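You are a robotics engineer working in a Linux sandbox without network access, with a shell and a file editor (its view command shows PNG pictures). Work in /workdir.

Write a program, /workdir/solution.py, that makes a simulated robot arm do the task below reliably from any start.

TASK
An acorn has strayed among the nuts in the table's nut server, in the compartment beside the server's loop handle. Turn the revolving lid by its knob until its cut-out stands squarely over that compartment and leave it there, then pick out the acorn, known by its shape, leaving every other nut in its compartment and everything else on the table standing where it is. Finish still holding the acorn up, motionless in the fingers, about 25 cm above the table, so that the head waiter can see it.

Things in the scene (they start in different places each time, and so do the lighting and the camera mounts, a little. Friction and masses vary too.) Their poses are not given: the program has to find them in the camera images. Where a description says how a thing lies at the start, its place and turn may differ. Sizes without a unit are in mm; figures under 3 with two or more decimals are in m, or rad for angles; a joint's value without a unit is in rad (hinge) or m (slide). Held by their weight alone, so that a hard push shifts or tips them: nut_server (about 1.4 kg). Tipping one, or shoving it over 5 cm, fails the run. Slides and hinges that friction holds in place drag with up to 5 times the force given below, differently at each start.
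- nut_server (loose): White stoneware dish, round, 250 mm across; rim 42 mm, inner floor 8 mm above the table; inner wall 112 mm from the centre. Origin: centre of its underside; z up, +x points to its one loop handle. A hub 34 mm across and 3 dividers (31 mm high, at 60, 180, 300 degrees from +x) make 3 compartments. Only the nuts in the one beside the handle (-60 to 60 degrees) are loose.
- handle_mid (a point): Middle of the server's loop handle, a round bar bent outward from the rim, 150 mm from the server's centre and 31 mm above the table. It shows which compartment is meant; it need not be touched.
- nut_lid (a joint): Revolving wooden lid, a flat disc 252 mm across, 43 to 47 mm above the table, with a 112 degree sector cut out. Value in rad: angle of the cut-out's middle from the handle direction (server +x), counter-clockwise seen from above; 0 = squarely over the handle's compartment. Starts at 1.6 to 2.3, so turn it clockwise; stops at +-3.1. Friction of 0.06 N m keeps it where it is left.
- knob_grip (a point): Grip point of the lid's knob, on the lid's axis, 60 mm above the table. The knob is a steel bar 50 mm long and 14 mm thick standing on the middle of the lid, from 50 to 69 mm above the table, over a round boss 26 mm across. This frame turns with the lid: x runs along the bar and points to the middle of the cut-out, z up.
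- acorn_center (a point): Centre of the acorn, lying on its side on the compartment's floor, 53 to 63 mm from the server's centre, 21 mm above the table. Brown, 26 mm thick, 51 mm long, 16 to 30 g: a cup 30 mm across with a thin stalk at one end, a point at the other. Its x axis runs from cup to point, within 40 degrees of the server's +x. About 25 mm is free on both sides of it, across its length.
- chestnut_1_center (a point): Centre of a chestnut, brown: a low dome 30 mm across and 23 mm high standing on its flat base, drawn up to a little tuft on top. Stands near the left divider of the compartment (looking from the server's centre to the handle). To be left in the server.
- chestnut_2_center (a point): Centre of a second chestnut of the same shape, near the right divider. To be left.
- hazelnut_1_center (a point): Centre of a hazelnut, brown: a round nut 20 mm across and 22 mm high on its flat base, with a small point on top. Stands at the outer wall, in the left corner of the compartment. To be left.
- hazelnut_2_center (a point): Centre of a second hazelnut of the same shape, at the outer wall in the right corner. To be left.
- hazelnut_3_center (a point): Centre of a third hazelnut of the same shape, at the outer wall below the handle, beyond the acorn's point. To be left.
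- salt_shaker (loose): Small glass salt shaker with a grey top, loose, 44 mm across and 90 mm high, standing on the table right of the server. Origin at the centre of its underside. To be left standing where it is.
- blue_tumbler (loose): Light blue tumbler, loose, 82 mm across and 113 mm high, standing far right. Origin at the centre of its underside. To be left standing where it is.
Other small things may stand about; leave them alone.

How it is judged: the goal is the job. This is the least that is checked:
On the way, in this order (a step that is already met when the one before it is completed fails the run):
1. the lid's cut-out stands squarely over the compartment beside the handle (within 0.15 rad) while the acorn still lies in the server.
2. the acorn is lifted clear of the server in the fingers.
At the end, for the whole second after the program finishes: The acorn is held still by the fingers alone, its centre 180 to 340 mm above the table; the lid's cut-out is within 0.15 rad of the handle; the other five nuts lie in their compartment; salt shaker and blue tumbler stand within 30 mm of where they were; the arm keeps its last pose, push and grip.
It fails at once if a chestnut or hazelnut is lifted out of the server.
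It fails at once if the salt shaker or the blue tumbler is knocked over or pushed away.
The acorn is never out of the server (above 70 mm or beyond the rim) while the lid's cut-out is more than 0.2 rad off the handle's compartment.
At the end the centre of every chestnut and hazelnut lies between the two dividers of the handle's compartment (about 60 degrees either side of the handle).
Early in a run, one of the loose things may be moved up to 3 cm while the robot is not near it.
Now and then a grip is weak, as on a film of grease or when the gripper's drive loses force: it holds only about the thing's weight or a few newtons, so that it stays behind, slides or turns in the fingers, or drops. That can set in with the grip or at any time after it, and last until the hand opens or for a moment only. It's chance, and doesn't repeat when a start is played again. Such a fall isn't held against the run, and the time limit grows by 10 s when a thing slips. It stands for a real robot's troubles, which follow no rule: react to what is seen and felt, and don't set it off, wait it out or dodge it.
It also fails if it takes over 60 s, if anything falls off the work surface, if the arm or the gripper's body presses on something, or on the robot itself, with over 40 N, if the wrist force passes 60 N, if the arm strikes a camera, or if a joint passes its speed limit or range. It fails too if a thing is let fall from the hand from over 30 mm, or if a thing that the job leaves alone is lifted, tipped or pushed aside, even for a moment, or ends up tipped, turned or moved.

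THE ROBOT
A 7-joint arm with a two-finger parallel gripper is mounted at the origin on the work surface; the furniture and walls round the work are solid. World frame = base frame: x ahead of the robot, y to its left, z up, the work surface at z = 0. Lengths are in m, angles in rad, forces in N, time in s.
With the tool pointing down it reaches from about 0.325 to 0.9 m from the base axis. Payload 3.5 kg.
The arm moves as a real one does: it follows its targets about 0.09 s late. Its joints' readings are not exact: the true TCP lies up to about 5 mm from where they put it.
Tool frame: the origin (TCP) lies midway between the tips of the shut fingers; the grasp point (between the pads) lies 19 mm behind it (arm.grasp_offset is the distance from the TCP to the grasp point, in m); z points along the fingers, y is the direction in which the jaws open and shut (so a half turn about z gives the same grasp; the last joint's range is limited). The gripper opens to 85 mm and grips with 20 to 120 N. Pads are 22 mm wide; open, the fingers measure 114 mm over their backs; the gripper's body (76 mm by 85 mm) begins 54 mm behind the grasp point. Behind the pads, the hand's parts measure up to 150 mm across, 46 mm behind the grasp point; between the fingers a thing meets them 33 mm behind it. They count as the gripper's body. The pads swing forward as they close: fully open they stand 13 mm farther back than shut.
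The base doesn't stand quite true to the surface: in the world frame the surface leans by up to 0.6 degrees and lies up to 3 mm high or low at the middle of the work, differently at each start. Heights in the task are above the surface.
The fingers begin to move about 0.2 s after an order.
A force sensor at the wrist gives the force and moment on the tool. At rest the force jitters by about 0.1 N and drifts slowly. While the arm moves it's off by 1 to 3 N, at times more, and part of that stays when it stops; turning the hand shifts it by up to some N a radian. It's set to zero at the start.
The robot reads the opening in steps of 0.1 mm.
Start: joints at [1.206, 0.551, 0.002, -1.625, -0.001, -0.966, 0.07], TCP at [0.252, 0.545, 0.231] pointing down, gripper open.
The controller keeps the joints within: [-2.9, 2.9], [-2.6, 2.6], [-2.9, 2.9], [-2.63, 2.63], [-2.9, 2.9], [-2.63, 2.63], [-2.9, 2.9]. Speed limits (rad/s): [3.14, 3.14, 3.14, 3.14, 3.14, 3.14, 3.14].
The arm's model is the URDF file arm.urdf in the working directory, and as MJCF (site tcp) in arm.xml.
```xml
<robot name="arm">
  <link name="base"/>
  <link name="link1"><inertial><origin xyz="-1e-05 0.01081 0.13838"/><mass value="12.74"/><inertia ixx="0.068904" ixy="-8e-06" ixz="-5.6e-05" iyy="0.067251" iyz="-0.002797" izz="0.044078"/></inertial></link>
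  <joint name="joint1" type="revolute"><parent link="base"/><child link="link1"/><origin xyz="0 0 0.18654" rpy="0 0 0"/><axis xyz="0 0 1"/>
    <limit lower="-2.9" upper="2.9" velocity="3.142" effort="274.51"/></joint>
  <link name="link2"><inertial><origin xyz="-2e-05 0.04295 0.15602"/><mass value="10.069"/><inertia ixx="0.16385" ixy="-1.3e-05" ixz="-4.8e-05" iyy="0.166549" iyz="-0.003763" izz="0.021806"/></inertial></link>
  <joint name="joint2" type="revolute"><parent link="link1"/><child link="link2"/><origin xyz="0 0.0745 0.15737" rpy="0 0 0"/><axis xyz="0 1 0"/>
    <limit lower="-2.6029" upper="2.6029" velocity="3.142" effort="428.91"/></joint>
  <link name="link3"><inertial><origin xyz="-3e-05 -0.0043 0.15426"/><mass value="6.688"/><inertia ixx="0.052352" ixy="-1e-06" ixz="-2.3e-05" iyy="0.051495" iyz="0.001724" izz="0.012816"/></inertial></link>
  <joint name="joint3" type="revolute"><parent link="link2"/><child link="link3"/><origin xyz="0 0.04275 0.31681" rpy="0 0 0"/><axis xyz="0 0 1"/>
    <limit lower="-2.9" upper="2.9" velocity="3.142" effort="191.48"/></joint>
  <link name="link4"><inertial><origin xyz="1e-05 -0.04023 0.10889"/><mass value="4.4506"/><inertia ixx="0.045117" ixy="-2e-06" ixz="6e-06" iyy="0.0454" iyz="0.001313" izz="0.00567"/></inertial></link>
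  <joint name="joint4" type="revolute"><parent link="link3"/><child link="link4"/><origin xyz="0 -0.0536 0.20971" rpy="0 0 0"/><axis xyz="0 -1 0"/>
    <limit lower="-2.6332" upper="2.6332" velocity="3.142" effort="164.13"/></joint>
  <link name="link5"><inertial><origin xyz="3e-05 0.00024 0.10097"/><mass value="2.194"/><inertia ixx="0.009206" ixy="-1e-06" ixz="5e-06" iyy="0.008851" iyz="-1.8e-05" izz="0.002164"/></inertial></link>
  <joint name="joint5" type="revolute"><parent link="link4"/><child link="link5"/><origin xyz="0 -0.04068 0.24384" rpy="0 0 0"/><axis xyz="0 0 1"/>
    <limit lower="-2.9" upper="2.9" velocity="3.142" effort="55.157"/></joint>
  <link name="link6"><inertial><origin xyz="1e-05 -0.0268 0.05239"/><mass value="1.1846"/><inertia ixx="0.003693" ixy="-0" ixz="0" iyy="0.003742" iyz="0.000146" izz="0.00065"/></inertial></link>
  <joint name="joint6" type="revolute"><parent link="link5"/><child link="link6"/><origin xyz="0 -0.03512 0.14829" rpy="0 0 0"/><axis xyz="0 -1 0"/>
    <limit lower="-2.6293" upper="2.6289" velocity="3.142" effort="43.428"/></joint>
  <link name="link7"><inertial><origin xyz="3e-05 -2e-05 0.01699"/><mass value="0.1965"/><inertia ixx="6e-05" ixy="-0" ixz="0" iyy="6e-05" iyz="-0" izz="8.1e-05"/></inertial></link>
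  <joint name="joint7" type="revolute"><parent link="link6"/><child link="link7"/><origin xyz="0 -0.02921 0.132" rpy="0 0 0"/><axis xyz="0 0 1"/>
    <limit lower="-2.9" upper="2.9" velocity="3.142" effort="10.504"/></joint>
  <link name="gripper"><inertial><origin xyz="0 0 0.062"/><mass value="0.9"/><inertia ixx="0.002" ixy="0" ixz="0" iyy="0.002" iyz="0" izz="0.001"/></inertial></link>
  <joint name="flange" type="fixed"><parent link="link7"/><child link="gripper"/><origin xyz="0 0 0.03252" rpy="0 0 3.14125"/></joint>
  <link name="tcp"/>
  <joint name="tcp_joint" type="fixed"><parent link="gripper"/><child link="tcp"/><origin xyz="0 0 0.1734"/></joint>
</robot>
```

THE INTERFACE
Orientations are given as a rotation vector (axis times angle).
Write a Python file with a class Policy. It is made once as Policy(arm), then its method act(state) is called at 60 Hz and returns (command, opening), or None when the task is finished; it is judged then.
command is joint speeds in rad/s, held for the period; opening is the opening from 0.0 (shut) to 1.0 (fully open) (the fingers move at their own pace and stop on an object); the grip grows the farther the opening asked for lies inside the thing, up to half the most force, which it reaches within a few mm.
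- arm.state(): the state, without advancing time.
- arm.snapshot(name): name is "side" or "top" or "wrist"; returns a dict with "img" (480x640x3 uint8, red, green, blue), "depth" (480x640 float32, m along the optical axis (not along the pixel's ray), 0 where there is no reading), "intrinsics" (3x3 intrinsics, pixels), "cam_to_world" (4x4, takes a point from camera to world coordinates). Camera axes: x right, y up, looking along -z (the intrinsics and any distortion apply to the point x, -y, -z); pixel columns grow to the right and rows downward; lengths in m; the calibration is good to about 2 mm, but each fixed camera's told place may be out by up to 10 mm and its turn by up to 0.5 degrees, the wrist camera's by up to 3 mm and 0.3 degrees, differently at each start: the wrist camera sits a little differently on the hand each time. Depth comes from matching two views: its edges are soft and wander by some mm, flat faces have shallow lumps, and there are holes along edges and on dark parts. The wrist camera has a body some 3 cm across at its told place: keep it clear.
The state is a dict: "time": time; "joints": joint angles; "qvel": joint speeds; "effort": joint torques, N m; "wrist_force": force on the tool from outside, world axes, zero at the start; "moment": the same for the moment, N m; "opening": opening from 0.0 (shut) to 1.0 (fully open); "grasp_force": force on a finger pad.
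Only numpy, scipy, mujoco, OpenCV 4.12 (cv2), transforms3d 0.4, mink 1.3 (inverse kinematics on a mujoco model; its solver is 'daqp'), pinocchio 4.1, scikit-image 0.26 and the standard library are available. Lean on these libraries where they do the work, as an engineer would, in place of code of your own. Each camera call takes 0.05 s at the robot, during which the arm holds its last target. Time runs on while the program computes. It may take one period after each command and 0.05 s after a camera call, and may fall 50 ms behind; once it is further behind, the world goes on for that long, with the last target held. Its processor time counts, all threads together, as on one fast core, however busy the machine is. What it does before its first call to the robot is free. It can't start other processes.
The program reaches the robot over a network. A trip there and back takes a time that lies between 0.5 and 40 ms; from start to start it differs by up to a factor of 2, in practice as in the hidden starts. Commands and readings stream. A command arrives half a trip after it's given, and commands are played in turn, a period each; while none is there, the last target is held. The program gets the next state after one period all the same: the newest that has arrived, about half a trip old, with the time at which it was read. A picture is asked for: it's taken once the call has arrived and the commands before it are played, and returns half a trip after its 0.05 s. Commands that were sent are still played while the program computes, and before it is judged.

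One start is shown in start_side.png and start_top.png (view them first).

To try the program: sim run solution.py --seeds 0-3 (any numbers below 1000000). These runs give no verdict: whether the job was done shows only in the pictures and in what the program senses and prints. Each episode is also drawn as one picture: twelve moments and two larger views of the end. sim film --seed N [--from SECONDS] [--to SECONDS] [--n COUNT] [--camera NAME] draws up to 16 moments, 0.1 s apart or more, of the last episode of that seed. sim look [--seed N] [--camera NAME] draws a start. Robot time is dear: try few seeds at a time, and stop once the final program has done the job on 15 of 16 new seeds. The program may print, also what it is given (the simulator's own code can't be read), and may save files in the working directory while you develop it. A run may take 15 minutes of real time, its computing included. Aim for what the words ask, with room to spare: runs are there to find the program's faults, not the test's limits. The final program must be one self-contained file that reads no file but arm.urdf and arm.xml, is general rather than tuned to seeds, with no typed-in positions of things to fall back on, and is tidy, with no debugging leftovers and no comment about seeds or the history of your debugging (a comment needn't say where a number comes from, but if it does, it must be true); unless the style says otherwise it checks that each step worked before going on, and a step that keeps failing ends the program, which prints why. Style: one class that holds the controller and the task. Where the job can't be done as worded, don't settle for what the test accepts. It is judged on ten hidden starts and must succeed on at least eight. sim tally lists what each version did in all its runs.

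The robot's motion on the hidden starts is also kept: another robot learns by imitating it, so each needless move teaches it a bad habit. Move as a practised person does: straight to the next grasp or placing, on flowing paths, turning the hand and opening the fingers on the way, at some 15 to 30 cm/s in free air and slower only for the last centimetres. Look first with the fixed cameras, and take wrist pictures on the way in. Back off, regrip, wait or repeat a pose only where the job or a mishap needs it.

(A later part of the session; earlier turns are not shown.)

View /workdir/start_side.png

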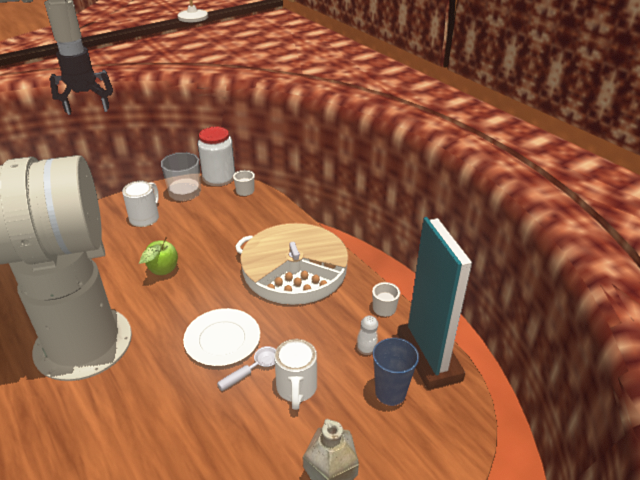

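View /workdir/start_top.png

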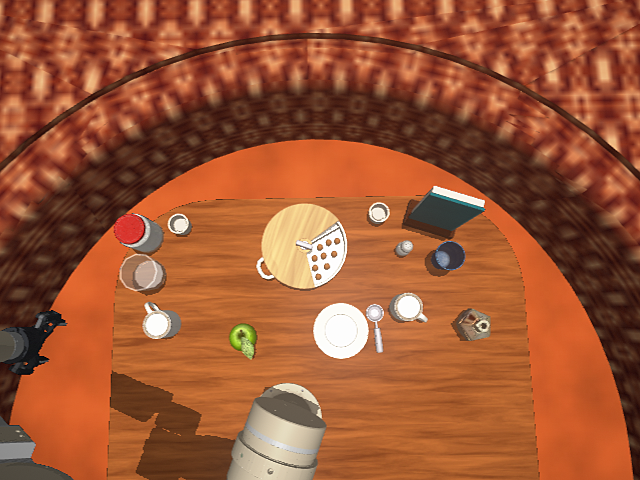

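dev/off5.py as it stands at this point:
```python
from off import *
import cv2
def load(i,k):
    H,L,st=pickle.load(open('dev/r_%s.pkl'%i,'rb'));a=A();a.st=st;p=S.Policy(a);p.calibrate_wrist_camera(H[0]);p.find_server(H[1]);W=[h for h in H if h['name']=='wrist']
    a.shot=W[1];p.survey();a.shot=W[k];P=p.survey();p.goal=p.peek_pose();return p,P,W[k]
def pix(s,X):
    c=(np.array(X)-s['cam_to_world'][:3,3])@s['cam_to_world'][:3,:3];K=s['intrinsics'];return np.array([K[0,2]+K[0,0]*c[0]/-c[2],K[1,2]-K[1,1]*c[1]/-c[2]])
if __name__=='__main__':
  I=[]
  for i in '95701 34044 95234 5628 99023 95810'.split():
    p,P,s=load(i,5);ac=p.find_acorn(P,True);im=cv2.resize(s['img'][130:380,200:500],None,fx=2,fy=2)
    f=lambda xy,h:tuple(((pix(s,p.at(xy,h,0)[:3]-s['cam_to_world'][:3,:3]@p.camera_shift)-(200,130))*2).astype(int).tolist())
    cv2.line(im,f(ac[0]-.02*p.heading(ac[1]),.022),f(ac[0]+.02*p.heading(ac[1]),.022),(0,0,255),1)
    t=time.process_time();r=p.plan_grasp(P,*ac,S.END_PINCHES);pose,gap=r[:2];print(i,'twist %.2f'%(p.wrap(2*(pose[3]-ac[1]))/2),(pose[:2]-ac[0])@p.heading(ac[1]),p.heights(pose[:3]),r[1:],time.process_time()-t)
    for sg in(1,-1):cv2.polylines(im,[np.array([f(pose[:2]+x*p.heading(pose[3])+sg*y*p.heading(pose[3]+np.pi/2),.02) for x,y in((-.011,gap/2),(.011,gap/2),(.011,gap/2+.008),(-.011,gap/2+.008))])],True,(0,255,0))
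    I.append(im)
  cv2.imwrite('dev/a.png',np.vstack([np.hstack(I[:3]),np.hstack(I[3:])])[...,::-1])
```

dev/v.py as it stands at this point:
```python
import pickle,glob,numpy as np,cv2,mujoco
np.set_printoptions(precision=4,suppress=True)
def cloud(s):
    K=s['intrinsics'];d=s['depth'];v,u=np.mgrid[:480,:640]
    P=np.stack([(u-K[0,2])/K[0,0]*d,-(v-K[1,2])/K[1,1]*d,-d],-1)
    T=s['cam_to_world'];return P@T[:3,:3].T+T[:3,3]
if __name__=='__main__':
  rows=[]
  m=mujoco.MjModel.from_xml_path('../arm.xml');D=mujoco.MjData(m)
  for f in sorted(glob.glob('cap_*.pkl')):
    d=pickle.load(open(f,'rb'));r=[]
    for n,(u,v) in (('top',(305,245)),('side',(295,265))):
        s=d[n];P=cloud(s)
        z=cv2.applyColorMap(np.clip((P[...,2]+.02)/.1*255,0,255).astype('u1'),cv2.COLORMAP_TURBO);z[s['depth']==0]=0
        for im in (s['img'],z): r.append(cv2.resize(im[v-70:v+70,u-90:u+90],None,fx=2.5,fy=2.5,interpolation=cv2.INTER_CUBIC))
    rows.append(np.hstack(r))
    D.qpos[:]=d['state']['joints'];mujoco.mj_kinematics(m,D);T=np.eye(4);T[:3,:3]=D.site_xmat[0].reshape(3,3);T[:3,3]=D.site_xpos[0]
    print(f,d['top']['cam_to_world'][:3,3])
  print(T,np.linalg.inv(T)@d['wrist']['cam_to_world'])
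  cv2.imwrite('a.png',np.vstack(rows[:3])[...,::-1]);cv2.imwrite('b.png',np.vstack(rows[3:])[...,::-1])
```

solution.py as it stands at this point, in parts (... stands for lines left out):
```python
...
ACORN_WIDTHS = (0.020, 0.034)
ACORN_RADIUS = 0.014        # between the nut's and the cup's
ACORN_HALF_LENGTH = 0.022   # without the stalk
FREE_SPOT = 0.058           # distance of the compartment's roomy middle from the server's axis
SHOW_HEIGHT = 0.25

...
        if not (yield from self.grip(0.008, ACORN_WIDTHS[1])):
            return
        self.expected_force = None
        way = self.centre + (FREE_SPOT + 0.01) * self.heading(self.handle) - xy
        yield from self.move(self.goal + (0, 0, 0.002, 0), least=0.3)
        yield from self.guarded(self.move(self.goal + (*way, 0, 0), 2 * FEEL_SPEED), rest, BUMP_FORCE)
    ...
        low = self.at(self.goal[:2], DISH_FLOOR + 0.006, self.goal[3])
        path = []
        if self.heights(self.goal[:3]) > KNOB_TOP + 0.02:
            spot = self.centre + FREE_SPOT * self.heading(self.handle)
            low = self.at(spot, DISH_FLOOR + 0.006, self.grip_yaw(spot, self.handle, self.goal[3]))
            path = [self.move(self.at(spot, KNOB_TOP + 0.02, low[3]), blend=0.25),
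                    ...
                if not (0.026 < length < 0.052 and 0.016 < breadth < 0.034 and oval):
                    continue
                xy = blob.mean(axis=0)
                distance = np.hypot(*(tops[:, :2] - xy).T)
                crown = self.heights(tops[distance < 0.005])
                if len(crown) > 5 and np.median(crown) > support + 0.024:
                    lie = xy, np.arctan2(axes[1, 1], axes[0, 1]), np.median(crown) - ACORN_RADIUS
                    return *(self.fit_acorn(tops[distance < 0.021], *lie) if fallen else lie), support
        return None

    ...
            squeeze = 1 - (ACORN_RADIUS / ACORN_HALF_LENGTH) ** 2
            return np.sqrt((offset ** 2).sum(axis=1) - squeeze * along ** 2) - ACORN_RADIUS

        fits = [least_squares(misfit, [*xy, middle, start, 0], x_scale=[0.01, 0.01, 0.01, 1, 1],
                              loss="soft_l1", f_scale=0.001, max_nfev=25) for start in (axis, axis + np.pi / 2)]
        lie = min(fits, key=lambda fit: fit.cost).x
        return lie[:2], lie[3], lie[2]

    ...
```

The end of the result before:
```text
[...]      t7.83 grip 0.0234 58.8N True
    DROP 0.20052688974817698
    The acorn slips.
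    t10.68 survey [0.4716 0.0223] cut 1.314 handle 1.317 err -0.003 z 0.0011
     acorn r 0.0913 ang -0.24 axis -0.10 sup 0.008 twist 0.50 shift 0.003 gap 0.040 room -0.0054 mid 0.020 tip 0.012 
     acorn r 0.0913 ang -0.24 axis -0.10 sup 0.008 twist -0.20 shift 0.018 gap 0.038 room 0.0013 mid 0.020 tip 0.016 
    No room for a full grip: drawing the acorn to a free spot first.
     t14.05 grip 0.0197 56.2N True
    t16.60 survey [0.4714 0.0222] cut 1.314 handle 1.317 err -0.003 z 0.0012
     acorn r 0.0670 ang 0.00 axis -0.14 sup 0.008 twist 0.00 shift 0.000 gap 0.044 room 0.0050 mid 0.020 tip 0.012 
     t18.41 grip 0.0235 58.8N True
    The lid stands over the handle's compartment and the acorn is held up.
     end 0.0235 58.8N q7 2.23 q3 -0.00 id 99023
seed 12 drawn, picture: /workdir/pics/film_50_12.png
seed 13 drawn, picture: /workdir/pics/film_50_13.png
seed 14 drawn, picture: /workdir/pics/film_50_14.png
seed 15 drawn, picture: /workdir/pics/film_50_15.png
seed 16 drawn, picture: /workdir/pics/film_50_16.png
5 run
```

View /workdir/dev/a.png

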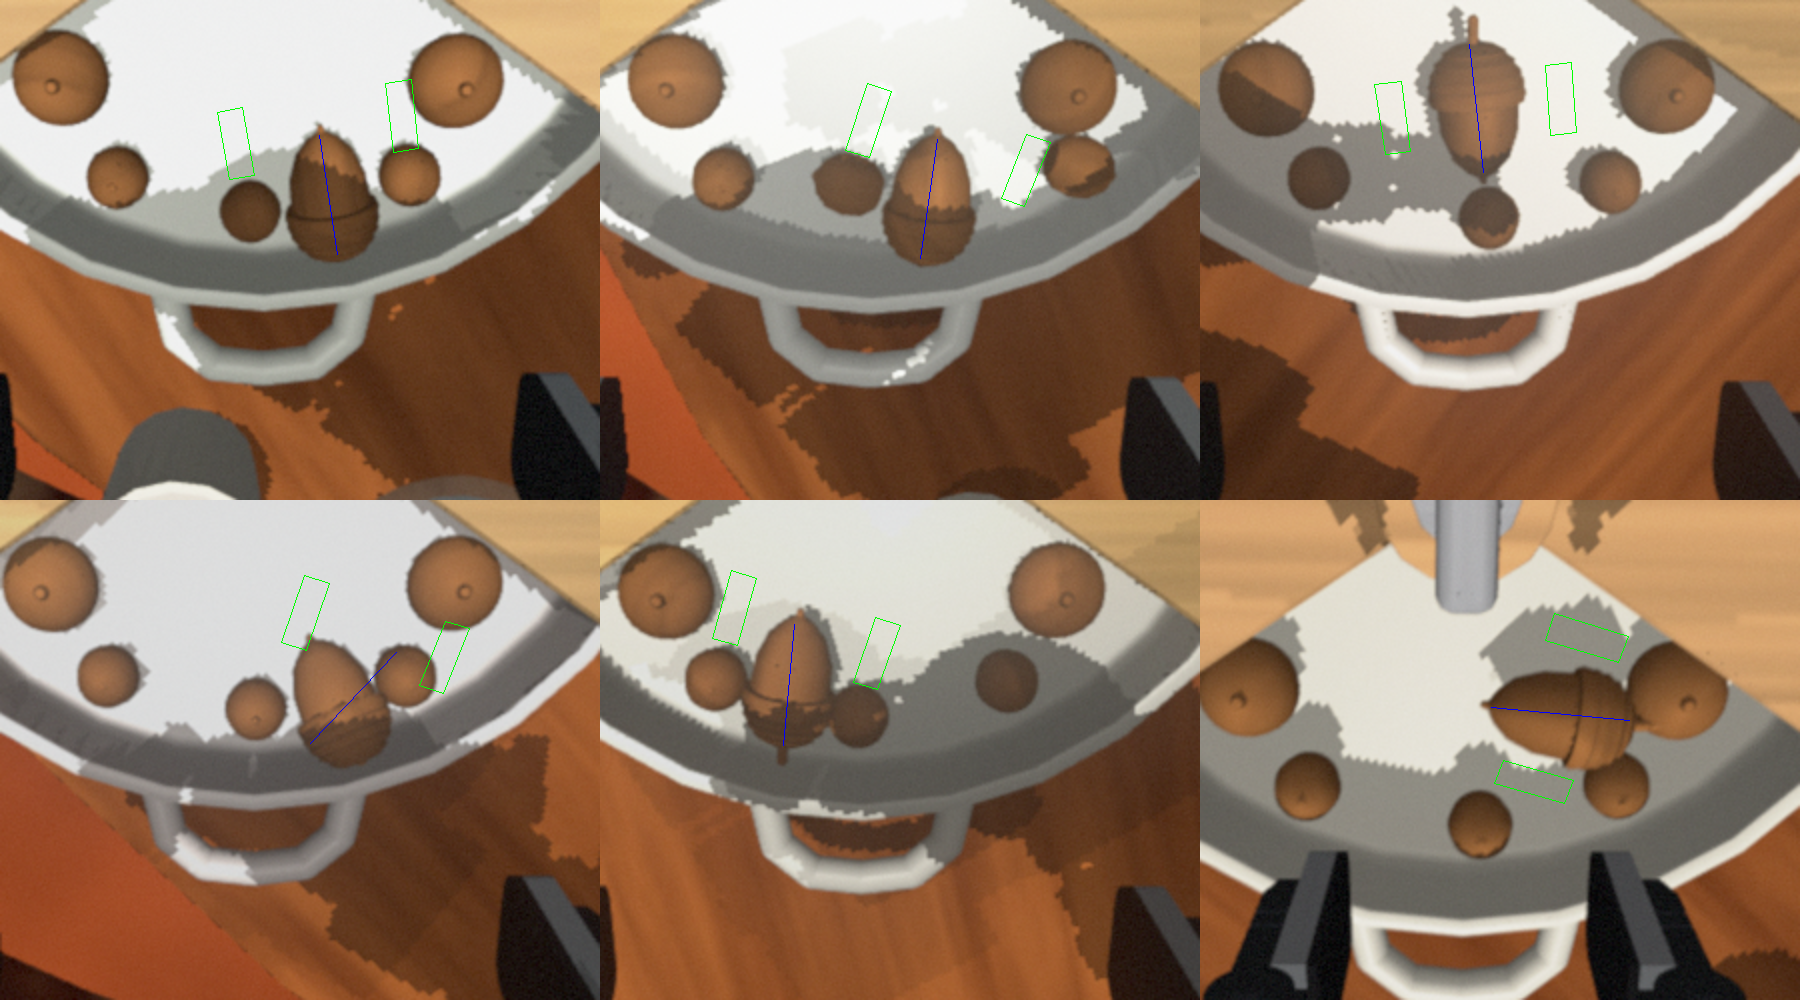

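```bash
cd /workdir; cat dev/ed.py - > dev/e8.py <<'E'
rep('''                distance = np.hypot(*(tops[:, :2] - xy).T)
                crown = self.heights(tops[distance < 0.005])
''','''                surface = points[region & (height > support + 0.008) & (height < support + tallest)]
                distance = np.hypot(*(surface[:, :2] - xy).T)
                crown = self.heights(surface[distance < 0.005])
''')
rep("tops[distance < 0.021]","surface[distance < 0.025][::2]")
between("        fits = [least_squares(misfit","        lie = min(",'''        fits = [least_squares(misfit, [*xy, middle, axis + turn, 0], x_scale=[0.01, 0.01, 0.01, 1, 1],
                              loss="cauchy", f_scale=0.0015, max_nfev=30) for turn in (0, np.pi / 3, -np.pi / 3)]
''')
rep("(FREE_SPOT + 0.01) *","FREE_SPOT *")
rep("FREE_SPOT = 0.058","FREE_SPOT = 0.062")
open('solution.py','w').write(s)
E
python3 dev/e8.py; python3 dev/off5.py; cd dev; cat > ends.py <<'E'
from v import *
import re
T=open('last.txt').read();I=[]
for sd,i in re.findall(r'seed (\d+): (?:(?!\nseed).)*? id (\d+)',T,re.S):
    H=pickle.load(open('r_%s.pkl'%i,'rb'))[0];im=H[-2]['img'][20:430,130:530].copy();cv2.putText(im,sd,(5,25),0,1,(0,0,255),2);I.append(im)
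I+=[I[0]*0]*(-len(I)%4)
cv2.imwrite('b.png',np.vstack([np.hstack(I[i:i+4]) for i in range(0,len(I),4)])[...,::-1])
E
python3 ends.py; cd ..; cat solution.py
```

View /workdir/dev/a.png

View /workdir/dev/b.png

```text
95701 twist 0.00 -0.021000000000000022 0.02 (0.044, np.float64(-0.0003422725259963604)) 0.04403336999999996
34044 twist -0.20 -0.017641198401142335 0.012 (0.038, np.float64(0.000772471841778451)) 0.04183759800000009
95234 twist -0.40 -0.01934228087406057 0.025185422085042708 (0.038, np.float64(-0.0008553390682794985)) 0.05469977800000003
5628 twist -0.20 0.020581398134666064 0.02350222682029382 (0.044, np.float64(-0.0006843349686157969)) 0.04553295299999993
99023 twist -0.20 -0.017641198401142356 0.016 (0.038, np.float64(0.0007819301494922399)) 0.04519363100000007
95810 twist -0.20 -0.0029401997335237046 0.012 (0.038, np.float64(0.0013321449663176044)) 0.027824557999999833
"""Turn the nut server's lid to the handle's compartment, pick out the acorn and hold it up."""
import itertools
from collections import deque

import cv2
import mink
import mujoco
import numpy as np
from scipy.optimize import least_squares

DT = 1 / 60

# The scene (m, rad); heights are above the table.
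LID_RADIUS = 0.126
LID_TOP = 0.047
CUT_HALF = np.radians(56)
KNOB_TOP = 0.069
KNOB_WIDTH = 0.014
DISH_FLOOR = 0.008
DISH_RIM = 0.042
DISH_INNER = 0.1155         # just inside the wall as the camera sees it
LOOP_CENTRE = 0.116         # the handle is part of a ring centred this far from the server's axis
LOOP_RADIUS = 0.033
MEAN_START_TURN = 1.95
ACORN_WIDTHS = (0.020, 0.034)
ACORN_RADIUS = 0.014        # between the nut's and the cup's
ACORN_HALF_LENGTH = 0.022   # without the stalk
FREE_SPOT = 0.062           # distance of the compartment's roomy middle from the server's axis
SHOW_HEIGHT = 0.25

# The hand. A box is (half length, reach beyond the pad's face, underside above the TCP).
STROKE = 0.085
READY_GAP = 0.044
HAND_BOXES = ((0.0115, 0.008, 0.001), (0.0115, 0.013, 0.007), (0.014, 0.022, 0.039),
              (0.014, 0.033, 0.045), (0.0195, 0.040, 0.054), (0.038, 0.045, 0.072),
              (0.1, 0.025, 0.12))
PAD_HALF_WIDTH = 0.011
OPEN_TIP_SEEN = -0.0155     # tool z at which the fully open pads end in a depth picture
SEATED_SEEN = -0.009        # tool z of the acorn's visible side beyond which it is leaving the pads
FINGER_LEAD = 0.12          # the fingers are ordered this long before the arm's move ends
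FIRM_GRIP = 15.0
BUMP_FORCE = 9.0
TOUCH_FORCE = 4.5

# Grasps to choose from: twists off the acorn's axis, shifts along it, finger gaps and raises.
FULL_GRASPS = (np.linspace(-0.5, 0.5, 9), np.linspace(-0.009, 0.009, 7), (READY_GAP, 0.040, 0.036), (0, 0.004))
END_PINCHES = (np.linspace(-0.4, 0.4, 5), np.linspace(-0.021, 0.021, 15), (READY_GAP, 0.038), (0, 0.004, 0.008, 0.011))

# The motion. A pose is (x, y, z, yaw of the tool's x axis), with the tool pointing down.
FREE_SPEED = 0.29
CLOSE_SPEED = 0.11
FEEL_SPEED = 0.025
TURN_SPEED = 1.6
RAMP_TIME = 0.4
SURVEY_HEIGHT = 0.18
SEARCH_HEIGHT = 0.30
PEEK_HEIGHT = 0.115
PEEK_RADIUS = 0.068
KNOB_TCP_HEIGHT = 0.0535
WRIST_EASY = 2.65           # beyond this turn of the wrist the elbow swings to help
WRIST_MOST = 3.5
LID_TOLERANCE = 0.06
TRIES = 4


class Policy:
    """The task is a generator that yields once a period; act() follows the pose it asks for."""

    def __init__(self, arm):
        cv2.setNumThreads(1)
        self.arm = arm
        model = mujoco.MjModel.from_xml_path("arm.xml")
        self.config = mink.Configuration(model)
        self.tool_task = mink.FrameTask("tcp", "site", position_cost=1.0, orientation_cost=0.5)
        self.elbow_task = mink.PostureTask(model, cost=[0, 0, 0.05, 0, 0, 0, 0], gain=0.5)
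        self.limits = [mink.ConfigurationLimit(model, min_distance_from_limits=0.04),
                       mink.VelocityLimit(model, {f"joint{i}": 2.4 for i in range(1, 8)})]

        self.state = arm.state()
        self.config.update(self.state["joints"])
        self.start_tool = self.config.get_transform_frame_to_world("tcp", "site").as_matrix()
        yaw = np.arctan2(self.start_tool[1, 0], self.start_tool[0, 0])
        self.goal = np.append(self.start_tool[:3, 3], yaw)
        self.moves = []
        self.clock = 0.0
        self.gap = STROKE
        self.model, self.measured = model, mujoco.MjData(model)
        self.recent = deque([self.goal[:3].copy()] * 13, maxlen=13)
        self.trim = np.zeros(3)
        self.expected_force = None          # the wrist force to keep to while in contact

        self.camera_shift = np.zeros(3)     # correction of the wrist camera's place, in its axes
        self.camera_in_tool = None
        self.table = np.zeros(3)            # the table's plane: z = table . (x, y, 1)
        self.centre = None                  # the server's axis
        self.cutout = None                  # world directions of the cut-out and of the handle
        self.handle = None
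        self.steps = self.task()

    # ------------------------------------------------------------------ controller

    def act(self, state):
        self.state = state
        try:
            next(self.steps)
        except StopIteration:
            return None
        except RuntimeError as reason:
            print(f"Stopped: {reason}")
            return None
        self.clock += DT
        self.moves = [move for move in self.moves if move[0] > self.clock]
        pose = self.pose()
        self.update_trim(pose[:3])
        return self.joint_speeds(pose + np.append(self.trim, 0)), self.gap / STROKE

    def update_trim(self, place):
        """In free air, work off the arm's standing error; in contact, give way to stray loads."""
        self.recent.append(place)
        if self.expected_force is None:
            stillness = 1 / (1 + (np.ptp(self.recent, axis=0) / 0.005) ** 2)
            rate = 3.5 * stillness * (self.recent[len(self.recent) // 2] - self.tcp())
        else:
            load = self.state["wrist_force"] - self.expected_force
            rate = 0.001 * (load - np.clip(load, -2.0, 2.0))
        self.trim = np.clip(self.trim + rate * DT, -0.012, 0.012)

    def tcp(self):
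        self.measured.qpos[:] = self.state["joints"]
        mujoco.mj_kinematics(self.model, self.measured)
        return self.measured.site("tcp").xpos.copy()

    def joint_speeds(self, pose):
        rotation = mink.SO3.from_z_radians(pose[3]) @ mink.SO3.from_x_radians(np.pi)
        self.tool_task.set_target(mink.SE3.from_rotation_and_translation(rotation, pose[:3]))
        turn = self.wrist_turn(pose[:2], pose[3])
        posture = np.zeros(7)
        posture[2] = -np.sign(turn) * 0.11 * np.logaddexp(0, 10 * (abs(turn) - WRIST_EASY))
        self.elbow_task.set_target(posture)
        speeds = mink.solve_ik(self.config, [self.tool_task, self.elbow_task], DT, "daqp",
                               damping=1e-5, limits=self.limits)
        self.config.integrate_inplace(speeds, DT)
        return speeds

    def pose(self):
        """The pose asked for now: the goal, less what remains of the moves under way."""
        pose = self.goal.copy()
        for end, duration, step in self.moves:
            pose -= step * self.progress(end - self.clock, duration)
        return pose

    @staticmethod
    def progress(t, duration):
        """Share of a move done at time t: a steady speed between two cosine ramps."""
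        ramp = min(RAMP_TIME, duration / 2)
        near = min(t, duration - t)
        eased = min(near, ramp)
        share = (near - eased / 2 - ramp / (2 * np.pi) * np.sin(np.pi * eased / ramp)) / (duration - ramp)
        return share if t < duration / 2 else 1 - share

    def move(self, goal, speed=FREE_SPEED, blend=0.0, least=0.5):
        """Start a move and run it until `blend` seconds remain, which overlap the next one."""
        step = goal - self.goal
        cruise = max(np.linalg.norm(step[:3]) / speed, abs(step[3]) / TURN_SPEED)
        duration = max(cruise + min(cruise, RAMP_TIME), least)
        end = self.clock + duration
        self.moves.append((end, duration, step))
        self.goal = np.array(goal)
        while self.clock < end - blend:
            yield

    def brake(self, duration=0.2):
        """Drop the moves under way and come smoothly to rest."""
        pose, velocity = self.pose(), np.zeros(4)
        for end, length, step in self.moves:
            left = end - self.clock
            velocity += step * (self.progress(left, length) - self.progress(max(left - DT, 0), length)) / DT
        self.moves = [(self.clock + duration, 2 * duration, velocity * duration)]
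        self.goal = pose + velocity * duration / 2
        yield from self.wait(duration)

    def wait(self, seconds, until=lambda: False):
        end = self.clock + seconds
        while self.clock < end and not until():
            yield
        return until()

    def at(self, xy, height, yaw):
        return np.array([*xy, self.table @ (*xy, 1) + height, yaw])

    def width(self):
        return self.state["opening"] * STROKE

    @staticmethod
    def wrist_turn(xy, yaw):
        """Roughly the last joint's angle at this place and yaw, with the elbow upright."""
        return np.arctan2(xy[1], xy[0]) + 0.08 - yaw

    def grip_yaw(self, xy, axis, prefer, turn=0.0):
        """The yaw along `axis` nearest to `prefer` that leaves the wrist room to `turn`."""
        yaws = self.wrap(axis) + np.pi * np.arange(-2, 3)
        load = np.maximum(abs(self.wrist_turn(xy, yaws)), abs(self.wrist_turn(xy, yaws + turn)))
        return min(yaws[load < WRIST_MOST], key=lambda yaw: abs(yaw - prefer))

    @staticmethod
    def wrap(angle):
        return (angle + np.pi) % (2 * np.pi) - np.pi

    @staticmethod
    def heading(angle):
        return np.array([np.cos(angle), np.sin(angle)])

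    # ------------------------------------------------------------------ task

    def task(self):
        self.calibrate_wrist_camera(self.arm.snapshot("wrist"))
        self.retry(lambda: self.find_server(self.arm.snapshot("top")))
        self.gap = READY_GAP
        # With the camera on the side away from the cut-out, it sees both the lid and the handle.
        yaw = self.grip_yaw(self.centre, self.cutout, self.wrap(self.cutout + np.pi), self.lid_turn())
        yield from self.move(self.at(self.centre, SURVEY_HEIGHT, yaw), blend=0.18)
        self.retry(self.survey)
        points = yield from self.open_compartment()
        yield from self.pick_acorn(points)

    @staticmethod
    def retry(look):
        for _ in range(TRIES - 1):
            try:
                return look()
            except RuntimeError:
                continue
        return look()

    def lid_turn(self):
        return self.wrap(self.handle - self.cutout)

    def open_compartment(self):
        """Turn the lid until it is seen to stand right; returns the view into the compartment."""
        for _ in range(TRIES):
            turned = yield from self.turn_lid()
            yield from self.release(READY_GAP)
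            if not turned:
                yield from self.move(self.at(self.centre, PEEK_HEIGHT, self.goal[3]), blend=0.1)
                self.retry(self.survey_lid)
            if turned or abs(self.lid_turn()) < LID_TOLERANCE:
                yield from self.move(self.peek_pose(), blend=0.1, least=0.7)
                points = self.retry(self.survey)
                if abs(self.lid_turn()) < LID_TOLERANCE:
                    return points
            print(f"The lid is still {abs(self.lid_turn()):.2f} rad off.")
        raise RuntimeError("the lid does not turn to the handle's compartment")

    def peek_pose(self, farther=0.0):
        xy = self.centre + (PEEK_RADIUS + farther) * self.heading(self.handle)
        return self.at(xy, PEEK_HEIGHT + farther, self.grip_yaw(xy, self.handle, self.wrap(self.handle + np.pi)))

    def turn_lid(self):
        """Take the knob and turn it by the measured angle; False if the grip fails on the way."""
        turn = self.lid_turn()
        yaw = self.grip_yaw(self.centre, self.cutout, self.goal[3], turn)
        if not (yield from self.reach(self.at(self.centre, KNOB_TCP_HEIGHT, yaw), KNOB_TOP + 0.012)):
            return False
        if not (yield from self.grip(KNOB_WIDTH - 0.005, KNOB_WIDTH + 0.004)):
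            return False
        held = self.width()
        for _ in self.move(self.goal + (0, 0, 0, turn), blend=FINGER_LEAD / 2):
            if abs(self.width() - held) > 0.004 or np.linalg.norm(self.tcp() - self.goal[:3]) > 0.010:
                print("The knob slips or binds in the fingers.")
                yield from self.brake()
                return False
            yield
        return True

    def pick_acorn(self, points):
        acorn = self.find_acorn(points)
        for attempt in range(TRIES + 2):
            if attempt or acorn is None:
                points, acorn = yield from self.search_acorn()
            pose, gap, room = self.plan_grasp(points, *acorn, FULL_GRASPS)
            hemmed_in = room < 0
            if hemmed_in:
                pose, gap, room = self.plan_grasp(points, *acorn, END_PINCHES)
            self.gap = gap
            if (yield from self.approach_acorn(pose, room)):
                if hemmed_in:
                    yield from self.draw_out(acorn[0])
                elif (yield from self.grip(*ACORN_WIDTHS)):
                    if (yield from self.lift()):
                        print("The lid stands over the handle's compartment and the acorn is held up.")
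                        return
                    yield from self.set_down()
            yield from self.release(gap)
        raise RuntimeError("the acorn could not be picked up and held")

    def approach_acorn(self, pose, room):
        """Bring the open fingers down to `pose`, by feel if room is scant; False if they fall short."""
        if room < -0.004:
            raise RuntimeError("the acorn lies where the fingers have no room")
        if self.heights(self.goal[:3]) > SURVEY_HEIGHT:
            yield from self.move(self.at(pose[:2], SURVEY_HEIGHT, pose[3]), blend=RAMP_TIME)
        clear_height = max(LID_TOP + 0.007, self.heights(pose[:3]) + 0.033)
        if room > 0.0015:
            return (yield from self.reach(pose, clear_height))
        yield from self.move(self.at(pose[:2], clear_height + 0.02, pose[3]), blend=0.2)
        rest = self.state["wrist_force"].copy()
        path = itertools.chain(self.move(self.at(pose[:2], clear_height, pose[3]), blend=0.25),
                               self.move(pose, FEEL_SPEED), self.wait(0.1))
        if not (yield from self.guarded(path, rest, TOUCH_FORCE)):
            yield from self.move(self.goal + (0, 0, 0.0015, 0), least=0.1)
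        return self.goal[2] < pose[2] + 0.006

    def draw_out(self, xy):
        """Pinch a hemmed-in acorn by its free end and draw it toward the compartment's middle."""
        if np.linalg.norm(xy - self.centre) > DISH_INNER or self.heights(self.goal[:3]) > DISH_RIM:
            raise RuntimeError("the acorn has fallen where it cannot be gripped fully")
        print("No room for a full grip: drawing the acorn to a free spot first.")
        rest = self.state["wrist_force"].copy()
< truncated lines 325-428 >
...ce"] > FIRM_GRIP)
        yield from self.wait(0.06)
        if firm and narrowest < self.width() < widest:
            return True
        print(f"Poor grip: {1000 * self.width():.0f} mm wide at {self.state['grasp_force']:.0f} N.")
        return False

    def release(self, gap):
        self.gap = gap
        if not (yield from self.wait(1.5, lambda: self.width() > min(gap - 0.003, 0.032))):
            raise RuntimeError("the fingers do not open")
        self.expected_force = None

    # ------------------------------------------------------------------ perception

    @staticmethod
    def unproject(shot, depth, frame, stride=1):
        """The picture's points in the given camera frame's parent, NaN where there is no depth."""
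        k = shot["intrinsics"]
        depth = np.where(depth > 0, depth, np.nan)[::stride, ::stride]
        rows, cols = np.indices(depth.shape) * stride
        rays = np.dstack([(cols - k[0, 2]) / k[0, 0] * depth, (k[1, 2] - rows) / k[1, 1] * depth, -depth])
        return cv2.transform(rays, frame[:3])

    def wrist_points(self):
        """World points from the wrist camera, without those that smear across steps in depth."""
        shot = self.arm.snapshot("wrist")
        depth = cv2.medianBlur(shot["depth"], 3)
        depth[cv2.morphologyEx(depth, cv2.MORPH_GRADIENT, np.ones((3, 3))) > 0.025 * depth] = 0
        frame = shot["cam_to_world"].copy()
        frame[:3, 3] += frame[:3, :3] @ self.camera_shift
        points = self.unproject(shot, depth, frame, stride=2)
        return points[np.isfinite(points[..., 2])]

    def calibrate_wrist_camera(self, shot):
        """Correct the camera's place on the hand from where it sees the two open pads."""
        frame = np.linalg.inv(self.start_tool) @ shot["cam_to_world"]
        depth = shot["depth"]
        x, y, z = self.unproject(shot, depth, frame)[(depth > 0) & (depth < 0.19)].T
        shank = abs(z - OPEN_TIP_SEEN + 0.016) < 0.010
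        errors = []
        for side in (1, -1):
            face = shank & (abs(x) < 0.006) & (abs(side * y - STROKE / 2) < 0.006)
            if face.sum() < 50:
                continue
            face_y = np.median(y[face])
            edge = (abs(side * (y - face_y) - 0.0035) < 0.002) & (abs(x - PAD_HALF_WIDTH) < 0.006)
            if (edge & shank).sum() < 50:
                continue
            edge_x = np.median(x[edge & shank])
            tip_z = np.percentile(z[edge & (abs(x - edge_x) < 0.0012) & (abs(z - OPEN_TIP_SEEN) < 0.0125)], 98)
            errors.append((edge_x - PAD_HALF_WIDTH, face_y - side * STROKE / 2, tip_z - OPEN_TIP_SEEN))
        if errors:
            self.camera_shift = -frame[:3, :3].T @ np.clip(np.mean(errors, axis=0), -0.004, 0.004)
        frame[:3, 3] += frame[:3, :3] @ self.camera_shift
        self.camera_in_tool = frame

    def acorn_in_hand(self):
        """The middle of what the wrist camera sees between the pads, in tool axes, or None."""
        shot = self.arm.snapshot("wrist")
        points = self.unproject(shot, cv2.medianBlur(shot["depth"], 5), self.camera_in_tool, stride=2)
        points = points[np.all(abs(points - (0, 0, -0.01)) < (0.04, 0.007, 0.035), axis=2)]
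        return points.mean(axis=0) if len(points) > 200 else None

    def heights(self, points):
        return points[..., 2] - points[..., :2] @ self.table[:2] - self.table[2]

    def polar(self, points):
        offset = points[:, :2] - self.centre
        return np.hypot(*offset.T), np.arctan2(offset[:, 1], offset[:, 0])

    def fit_table(self, points, level, tolerances):
        """Fit the table's plane to the flat face that lies `level` above it."""
        for tolerance in tolerances:
            face = points[abs(self.heights(points) - level) < tolerance]
            if len(face) < 100:
                raise RuntimeError("no flat face is seen where the table or the lid should be")
            self.table = np.linalg.lstsq(np.c_[face[:, :2], np.ones(len(face))], face[:, 2] - level, rcond=None)[0]

    @staticmethod
    def blobs(xy, cell):
        """The connected patches that the points cover, seen from above, as their cells' places."""
        if not len(xy):
            return []
        origin = xy.min(axis=0) - 3 * cell
        index = np.rint((xy - origin) / cell).astype(int)
        grid = np.zeros(index.max(axis=0) + 4, np.uint8)
        grid[tuple(index.T)] = 1
        for operation in (cv2.MORPH_CLOSE, cv2.MORPH_OPEN):
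            grid = cv2.morphologyEx(grid, operation, np.ones((3, 3)))
        count, labels = cv2.connectedComponents(grid)
        cells, labels = origin + cell * np.argwhere(grid), labels[grid > 0]
        return [cells[labels == label] for label in range(1, count)]

    def find_server(self, shot):
        """Find the lid from above: a disc of the right size and height, with a sector missing."""
        points = self.unproject(shot, cv2.medianBlur(shot["depth"], 5), shot["cam_to_world"]).reshape(-1, 3)
        points = points[(points[:, 0] > 0.1) & (np.hypot(points[:, 0], points[:, 1]) < 1.0)]
        self.fit_table(points[::7], 0.0, (0.025, 0.012, 0.006))
        area = LID_RADIUS ** 2 * (np.pi - CUT_HALF)
        cell = 0.004
        for blob in self.blobs(points[abs(self.heights(points) - LID_TOP) < 0.009, :2], cell):
            centre, radius = cv2.minEnclosingCircle((blob / cell).astype(np.float32))
            if abs(radius * cell - LID_RADIUS) < 0.02 and 0.7 < len(blob) * cell ** 2 / area < 1.25:
                self.centre = np.array(centre) * cell
                away = self.centre - blob.mean(axis=0)
                self.cutout = np.arctan2(away[1], away[0])
                self.handle = self.cutout - MEAN_START_TURN
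                return
        raise RuntimeError("the top camera does not show the nut server")

    def survey(self):
        """Measure the lid and the handle from the wrist; returns the points seen."""
        points = self.survey_lid()
        self.fit_handle(points[abs(self.heights(points) - 0.034) < 0.006])
        return points

    def survey_lid(self):
        """Measure the lid's plane, axis and cut-out from the wrist; returns the points seen."""
        points = self.wrist_points()
        radius, _ = self.polar(points)
        near = points[radius < 0.11][::5]
        offsets = self.heights(near) - LID_TOP
        counts, edges = np.histogram(offsets, bins=15, range=(-0.0225, 0.0225))
        self.table[2] += edges[np.argmax(counts)] + 0.0015
        self.fit_table(near, LID_TOP, (0.005, 0.002, 0.0015))
        height = self.heights(points)
        knobs = self.blobs(points[(radius < 0.085) & (abs(height - KNOB_TOP) < 0.004), :2], 0.001)
        if not knobs:
            raise RuntimeError("the wrist camera does not show the lid's knob")
        self.centre = max(knobs, key=len).mean(axis=0)
        lid = points[abs(height - LID_TOP) < 0.002]
        self.fit_axis(lid)
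        self.fit_cutout(lid, points[height < LID_TOP - 0.01])
        return points

    def fit_axis(self, lid):
        """Fit a circle to the lid's outermost points."""
        radius, angle = self.polar(lid)
        order = np.flatnonzero(abs(radius - LID_RADIUS + 0.001) < 0.007)
        order = order[np.argsort(-radius[order])]
        _, first = np.unique(np.rint(angle[order] / 0.04), return_index=True)
        rim = lid[order[first], :2]
        if len(rim) < 25:
            raise RuntimeError("the wrist camera does not show the lid's edge")
        self.centre = least_squares(lambda c: np.hypot(*(rim - c[:2]).T) - c[2], [*self.centre, LID_RADIUS - 0.001],
                                    loss="cauchy", f_scale=0.0006, max_nfev=15).x[:2]

    def fit_cutout(self, lid, below):
        """Find the sector through which the dish shows, then centre it between the lid's two edges."""
        lid_angles, open_angles = (angle[(radius > 0.04) & (radius < 0.105)]
                                   for radius, angle in (self.polar(lid), self.polar(below)))
        edges = np.linspace(-np.pi, np.pi, 181)
        middles = (edges[1:] + edges[:-1]) / 2
        votes = np.histogram(open_angles, edges)[0] - 3 * np.histogram(lid_angles, edges)[0]
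        rough = middles[np.argmax((abs(self.wrap(middles[:, None] - middles)) < CUT_HALF) @ votes)]
        radius, angle = self.polar(lid)
        angle = self.wrap(angle - rough)
        shifts = []
        for side in (1, -1):
            beside = abs(side * angle - CUT_HALF) < 0.25
            past, ring = side * angle[beside] - CUT_HALF, np.rint(radius[beside] / 0.005)
            nearest = [past[ring == k].min() for k in range(9, 22) if (ring == k).sum() > 5]
            if len(nearest) >= 4:
                shifts.append(side * np.percentile(nearest, 20))
        if not shifts:
            raise RuntimeError("the wrist camera does not show the lid's cut-out")
        self.cutout = rough + np.mean(shifts)

    def fit_handle(self, points):
        """Slide the handle's ring round the server until it fits the points outside the rim."""
        radius, angle = self.polar(points)
        loop = points[(radius > 0.131) & (radius < 0.16) & (abs(self.wrap(angle - self.handle)) < 0.85), :2]
        if len(loop) < 30:
            raise RuntimeError("the wrist camera does not show the server's handle")
        angles = self.handle + np.arange(-0.6, 0.6, 0.005)
        centres = self.centre + LOOP_CENTRE * self.heading(angles).T
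        miss = np.linalg.norm(loop[::1 + len(loop) // 400] - centres[:, None], axis=2) - LOOP_RADIUS
        self.handle = angles[np.argmin(np.minimum(miss ** 2, 0.008 ** 2).sum(axis=1))]

    def find_acorn(self, points, fallen=False):
        """The acorn's place, axis, its middle's height and the height it rests on, or None.

        Cut 19 mm above what they lie on, the other nuts leave small rounds and the acorn a long oval.
        """
        radius, angle = self.polar(points)
        height = self.heights(points)
        sector = abs(self.wrap(angle - self.cutout)) < CUT_HALF - 0.05
        places = [(DISH_FLOOR, 0.052, sector & (radius > 0.025) & (radius < DISH_INNER))]
        if fallen:
            loop = np.hypot(*(points[:, :2] - self.centre - LOOP_CENTRE * self.heading(self.handle)).T)
            around = (radius > LID_RADIUS + 0.003) & (radius < 0.35) & (loop > LOOP_RADIUS + 0.007)
            places += [(LID_TOP, 0.034, (radius > 0.028) & (radius < LID_RADIUS + 0.02)), (0.0, 0.034, around)]
        for support, tallest, region in places:
            tops = points[region & (height > support + 0.019) & (height < support + tallest)]
            for blob in sorted(self.blobs(tops[:, :2], 0.0015), key=len, reverse=True):
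                spread, axes = np.linalg.eigh(np.cov(blob.T))
                breadth, length = 4 * np.sqrt(spread)
                oval = length > 1.15 * breadth or (fallen and support == DISH_FLOOR)
                if not (0.026 < length < 0.052 and 0.016 < breadth < 0.034 and oval):
                    continue
                xy = blob.mean(axis=0)
                surface = points[region & (height > support + 0.008) & (height < support + tallest)]
                distance = np.hypot(*(surface[:, :2] - xy).T)
                crown = self.heights(surface[distance < 0.005])
                if len(crown) > 5 and np.median(crown) > support + 0.024:
                    lie = xy, np.arctan2(axes[1, 1], axes[0, 1]), np.median(crown) - ACORN_RADIUS
                    return *(self.fit_acorn(surface[distance < 0.025][::2], *lie) if fallen else lie), support
        return None

    def fit_acorn(self, surface, xy, axis, middle):
        """Refine place, axis and height with a spheroid, for an acorn that may lean on something."""
        surface = np.c_[surface[:, :2], self.heights(surface)]

        def misfit(lie):
            offset = surface - lie[:3]
            along = offset @ (*np.cos(lie[4]) * self.heading(lie[3]), np.sin(lie[4]))
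            squeeze = 1 - (ACORN_RADIUS / ACORN_HALF_LENGTH) ** 2
            return np.sqrt((offset ** 2).sum(axis=1) - squeeze * along ** 2) - ACORN_RADIUS

        fits = [least_squares(misfit, [*xy, middle, axis + turn, 0], x_scale=[0.01, 0.01, 0.01, 1, 1],
                              loss="cauchy", f_scale=0.0015, max_nfev=30) for turn in (0, np.pi / 3, -np.pi / 3)]
        lie = min(fits, key=lambda fit: fit.cost).x
        return lie[:2], lie[3], lie[2]

    def plan_grasp(self, points, xy, axis, middle, support, choices):
        """The grasp nearest to a square, central one that keeps the hand clear of all else.

        Returns the pose, the finger gap and the room left round the hand.
        """
        yaw = self.grip_yaw(xy, axis, self.goal[3])
        rim = self.centre + DISH_INNER * self.heading(np.arange(0, 2 * np.pi, 0.02)).T
        points = np.vstack([points, np.c_[rim, rim @ self.table[:2] + self.table[2] + DISH_RIM]])
        height = self.heights(points)
        along, across = ((points[:, :2] - xy) @ self.heading(a) for a in (yaw, yaw + np.pi / 2))
        own = (np.hypot(np.maximum(abs(along) - 0.012, 0), across) < 0.017) & (height < middle + 0.022)
        if support == DISH_FLOOR:
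            own &= self.polar(points)[0] < DISH_INNER - 0.0001
        ceiling = self.heights(self.goal[:3]) - 0.015       # anything higher is the hand itself
        near = np.hypot(along, across) < np.where(height > support + 0.07, 0.11, 0.07)
        keep = near & ~own & (height > support + 0.004) & (height < ceiling)
        things = np.c_[along, across, height][keep][np.argsort(-height[keep])]
        things = things[np.unique(np.rint(things[:, :2] / 0.002) @ (1000, 1), return_index=True)[1]]
        length, reach, underside = np.array(HAND_BOXES).T[:, :, None]
        lowest = max(middle - 0.009, support + 0.004)
        ample = 0.005

        def compromise(grasp):
            twist, shift, gap, raised = grasp
            return 0.008 * abs(twist) + 0.25 * abs(shift) + 0.3 * (READY_GAP - gap) + 0.5 * raised

        def room(grasp):
            twist, shift, gap, raised = grasp
            x, y = (abs((things[:, :2] - shift * self.heading(twist)) @ self.heading(a))
                    for a in (twist, twist + np.pi / 2))
            over = lowest + raised + underside - things[:, 2]
            beside_acorn = gap / 2 - 0.014 - 0.008 * abs(twist)
            return np.maximum(np.maximum(x - length, y - gap / 2 - reach), over).min(initial=min(ample, beside_acorn))

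        best, best_score = None, -np.inf
        for grasp in sorted(itertools.product(*choices), key=compromise):
            if ample - compromise(grasp) <= best_score:
                break
            space = room(grasp)
            score = space + 4 * min(space - 0.0005, 0) - compromise(grasp)
            if score > best_score:
                best, best_score = grasp, score
        twist, shift, gap, raised = best
        pose = self.at(xy + shift * self.heading(yaw + twist), lowest + raised, yaw + twist)
        return pose, gap, room(best)
```

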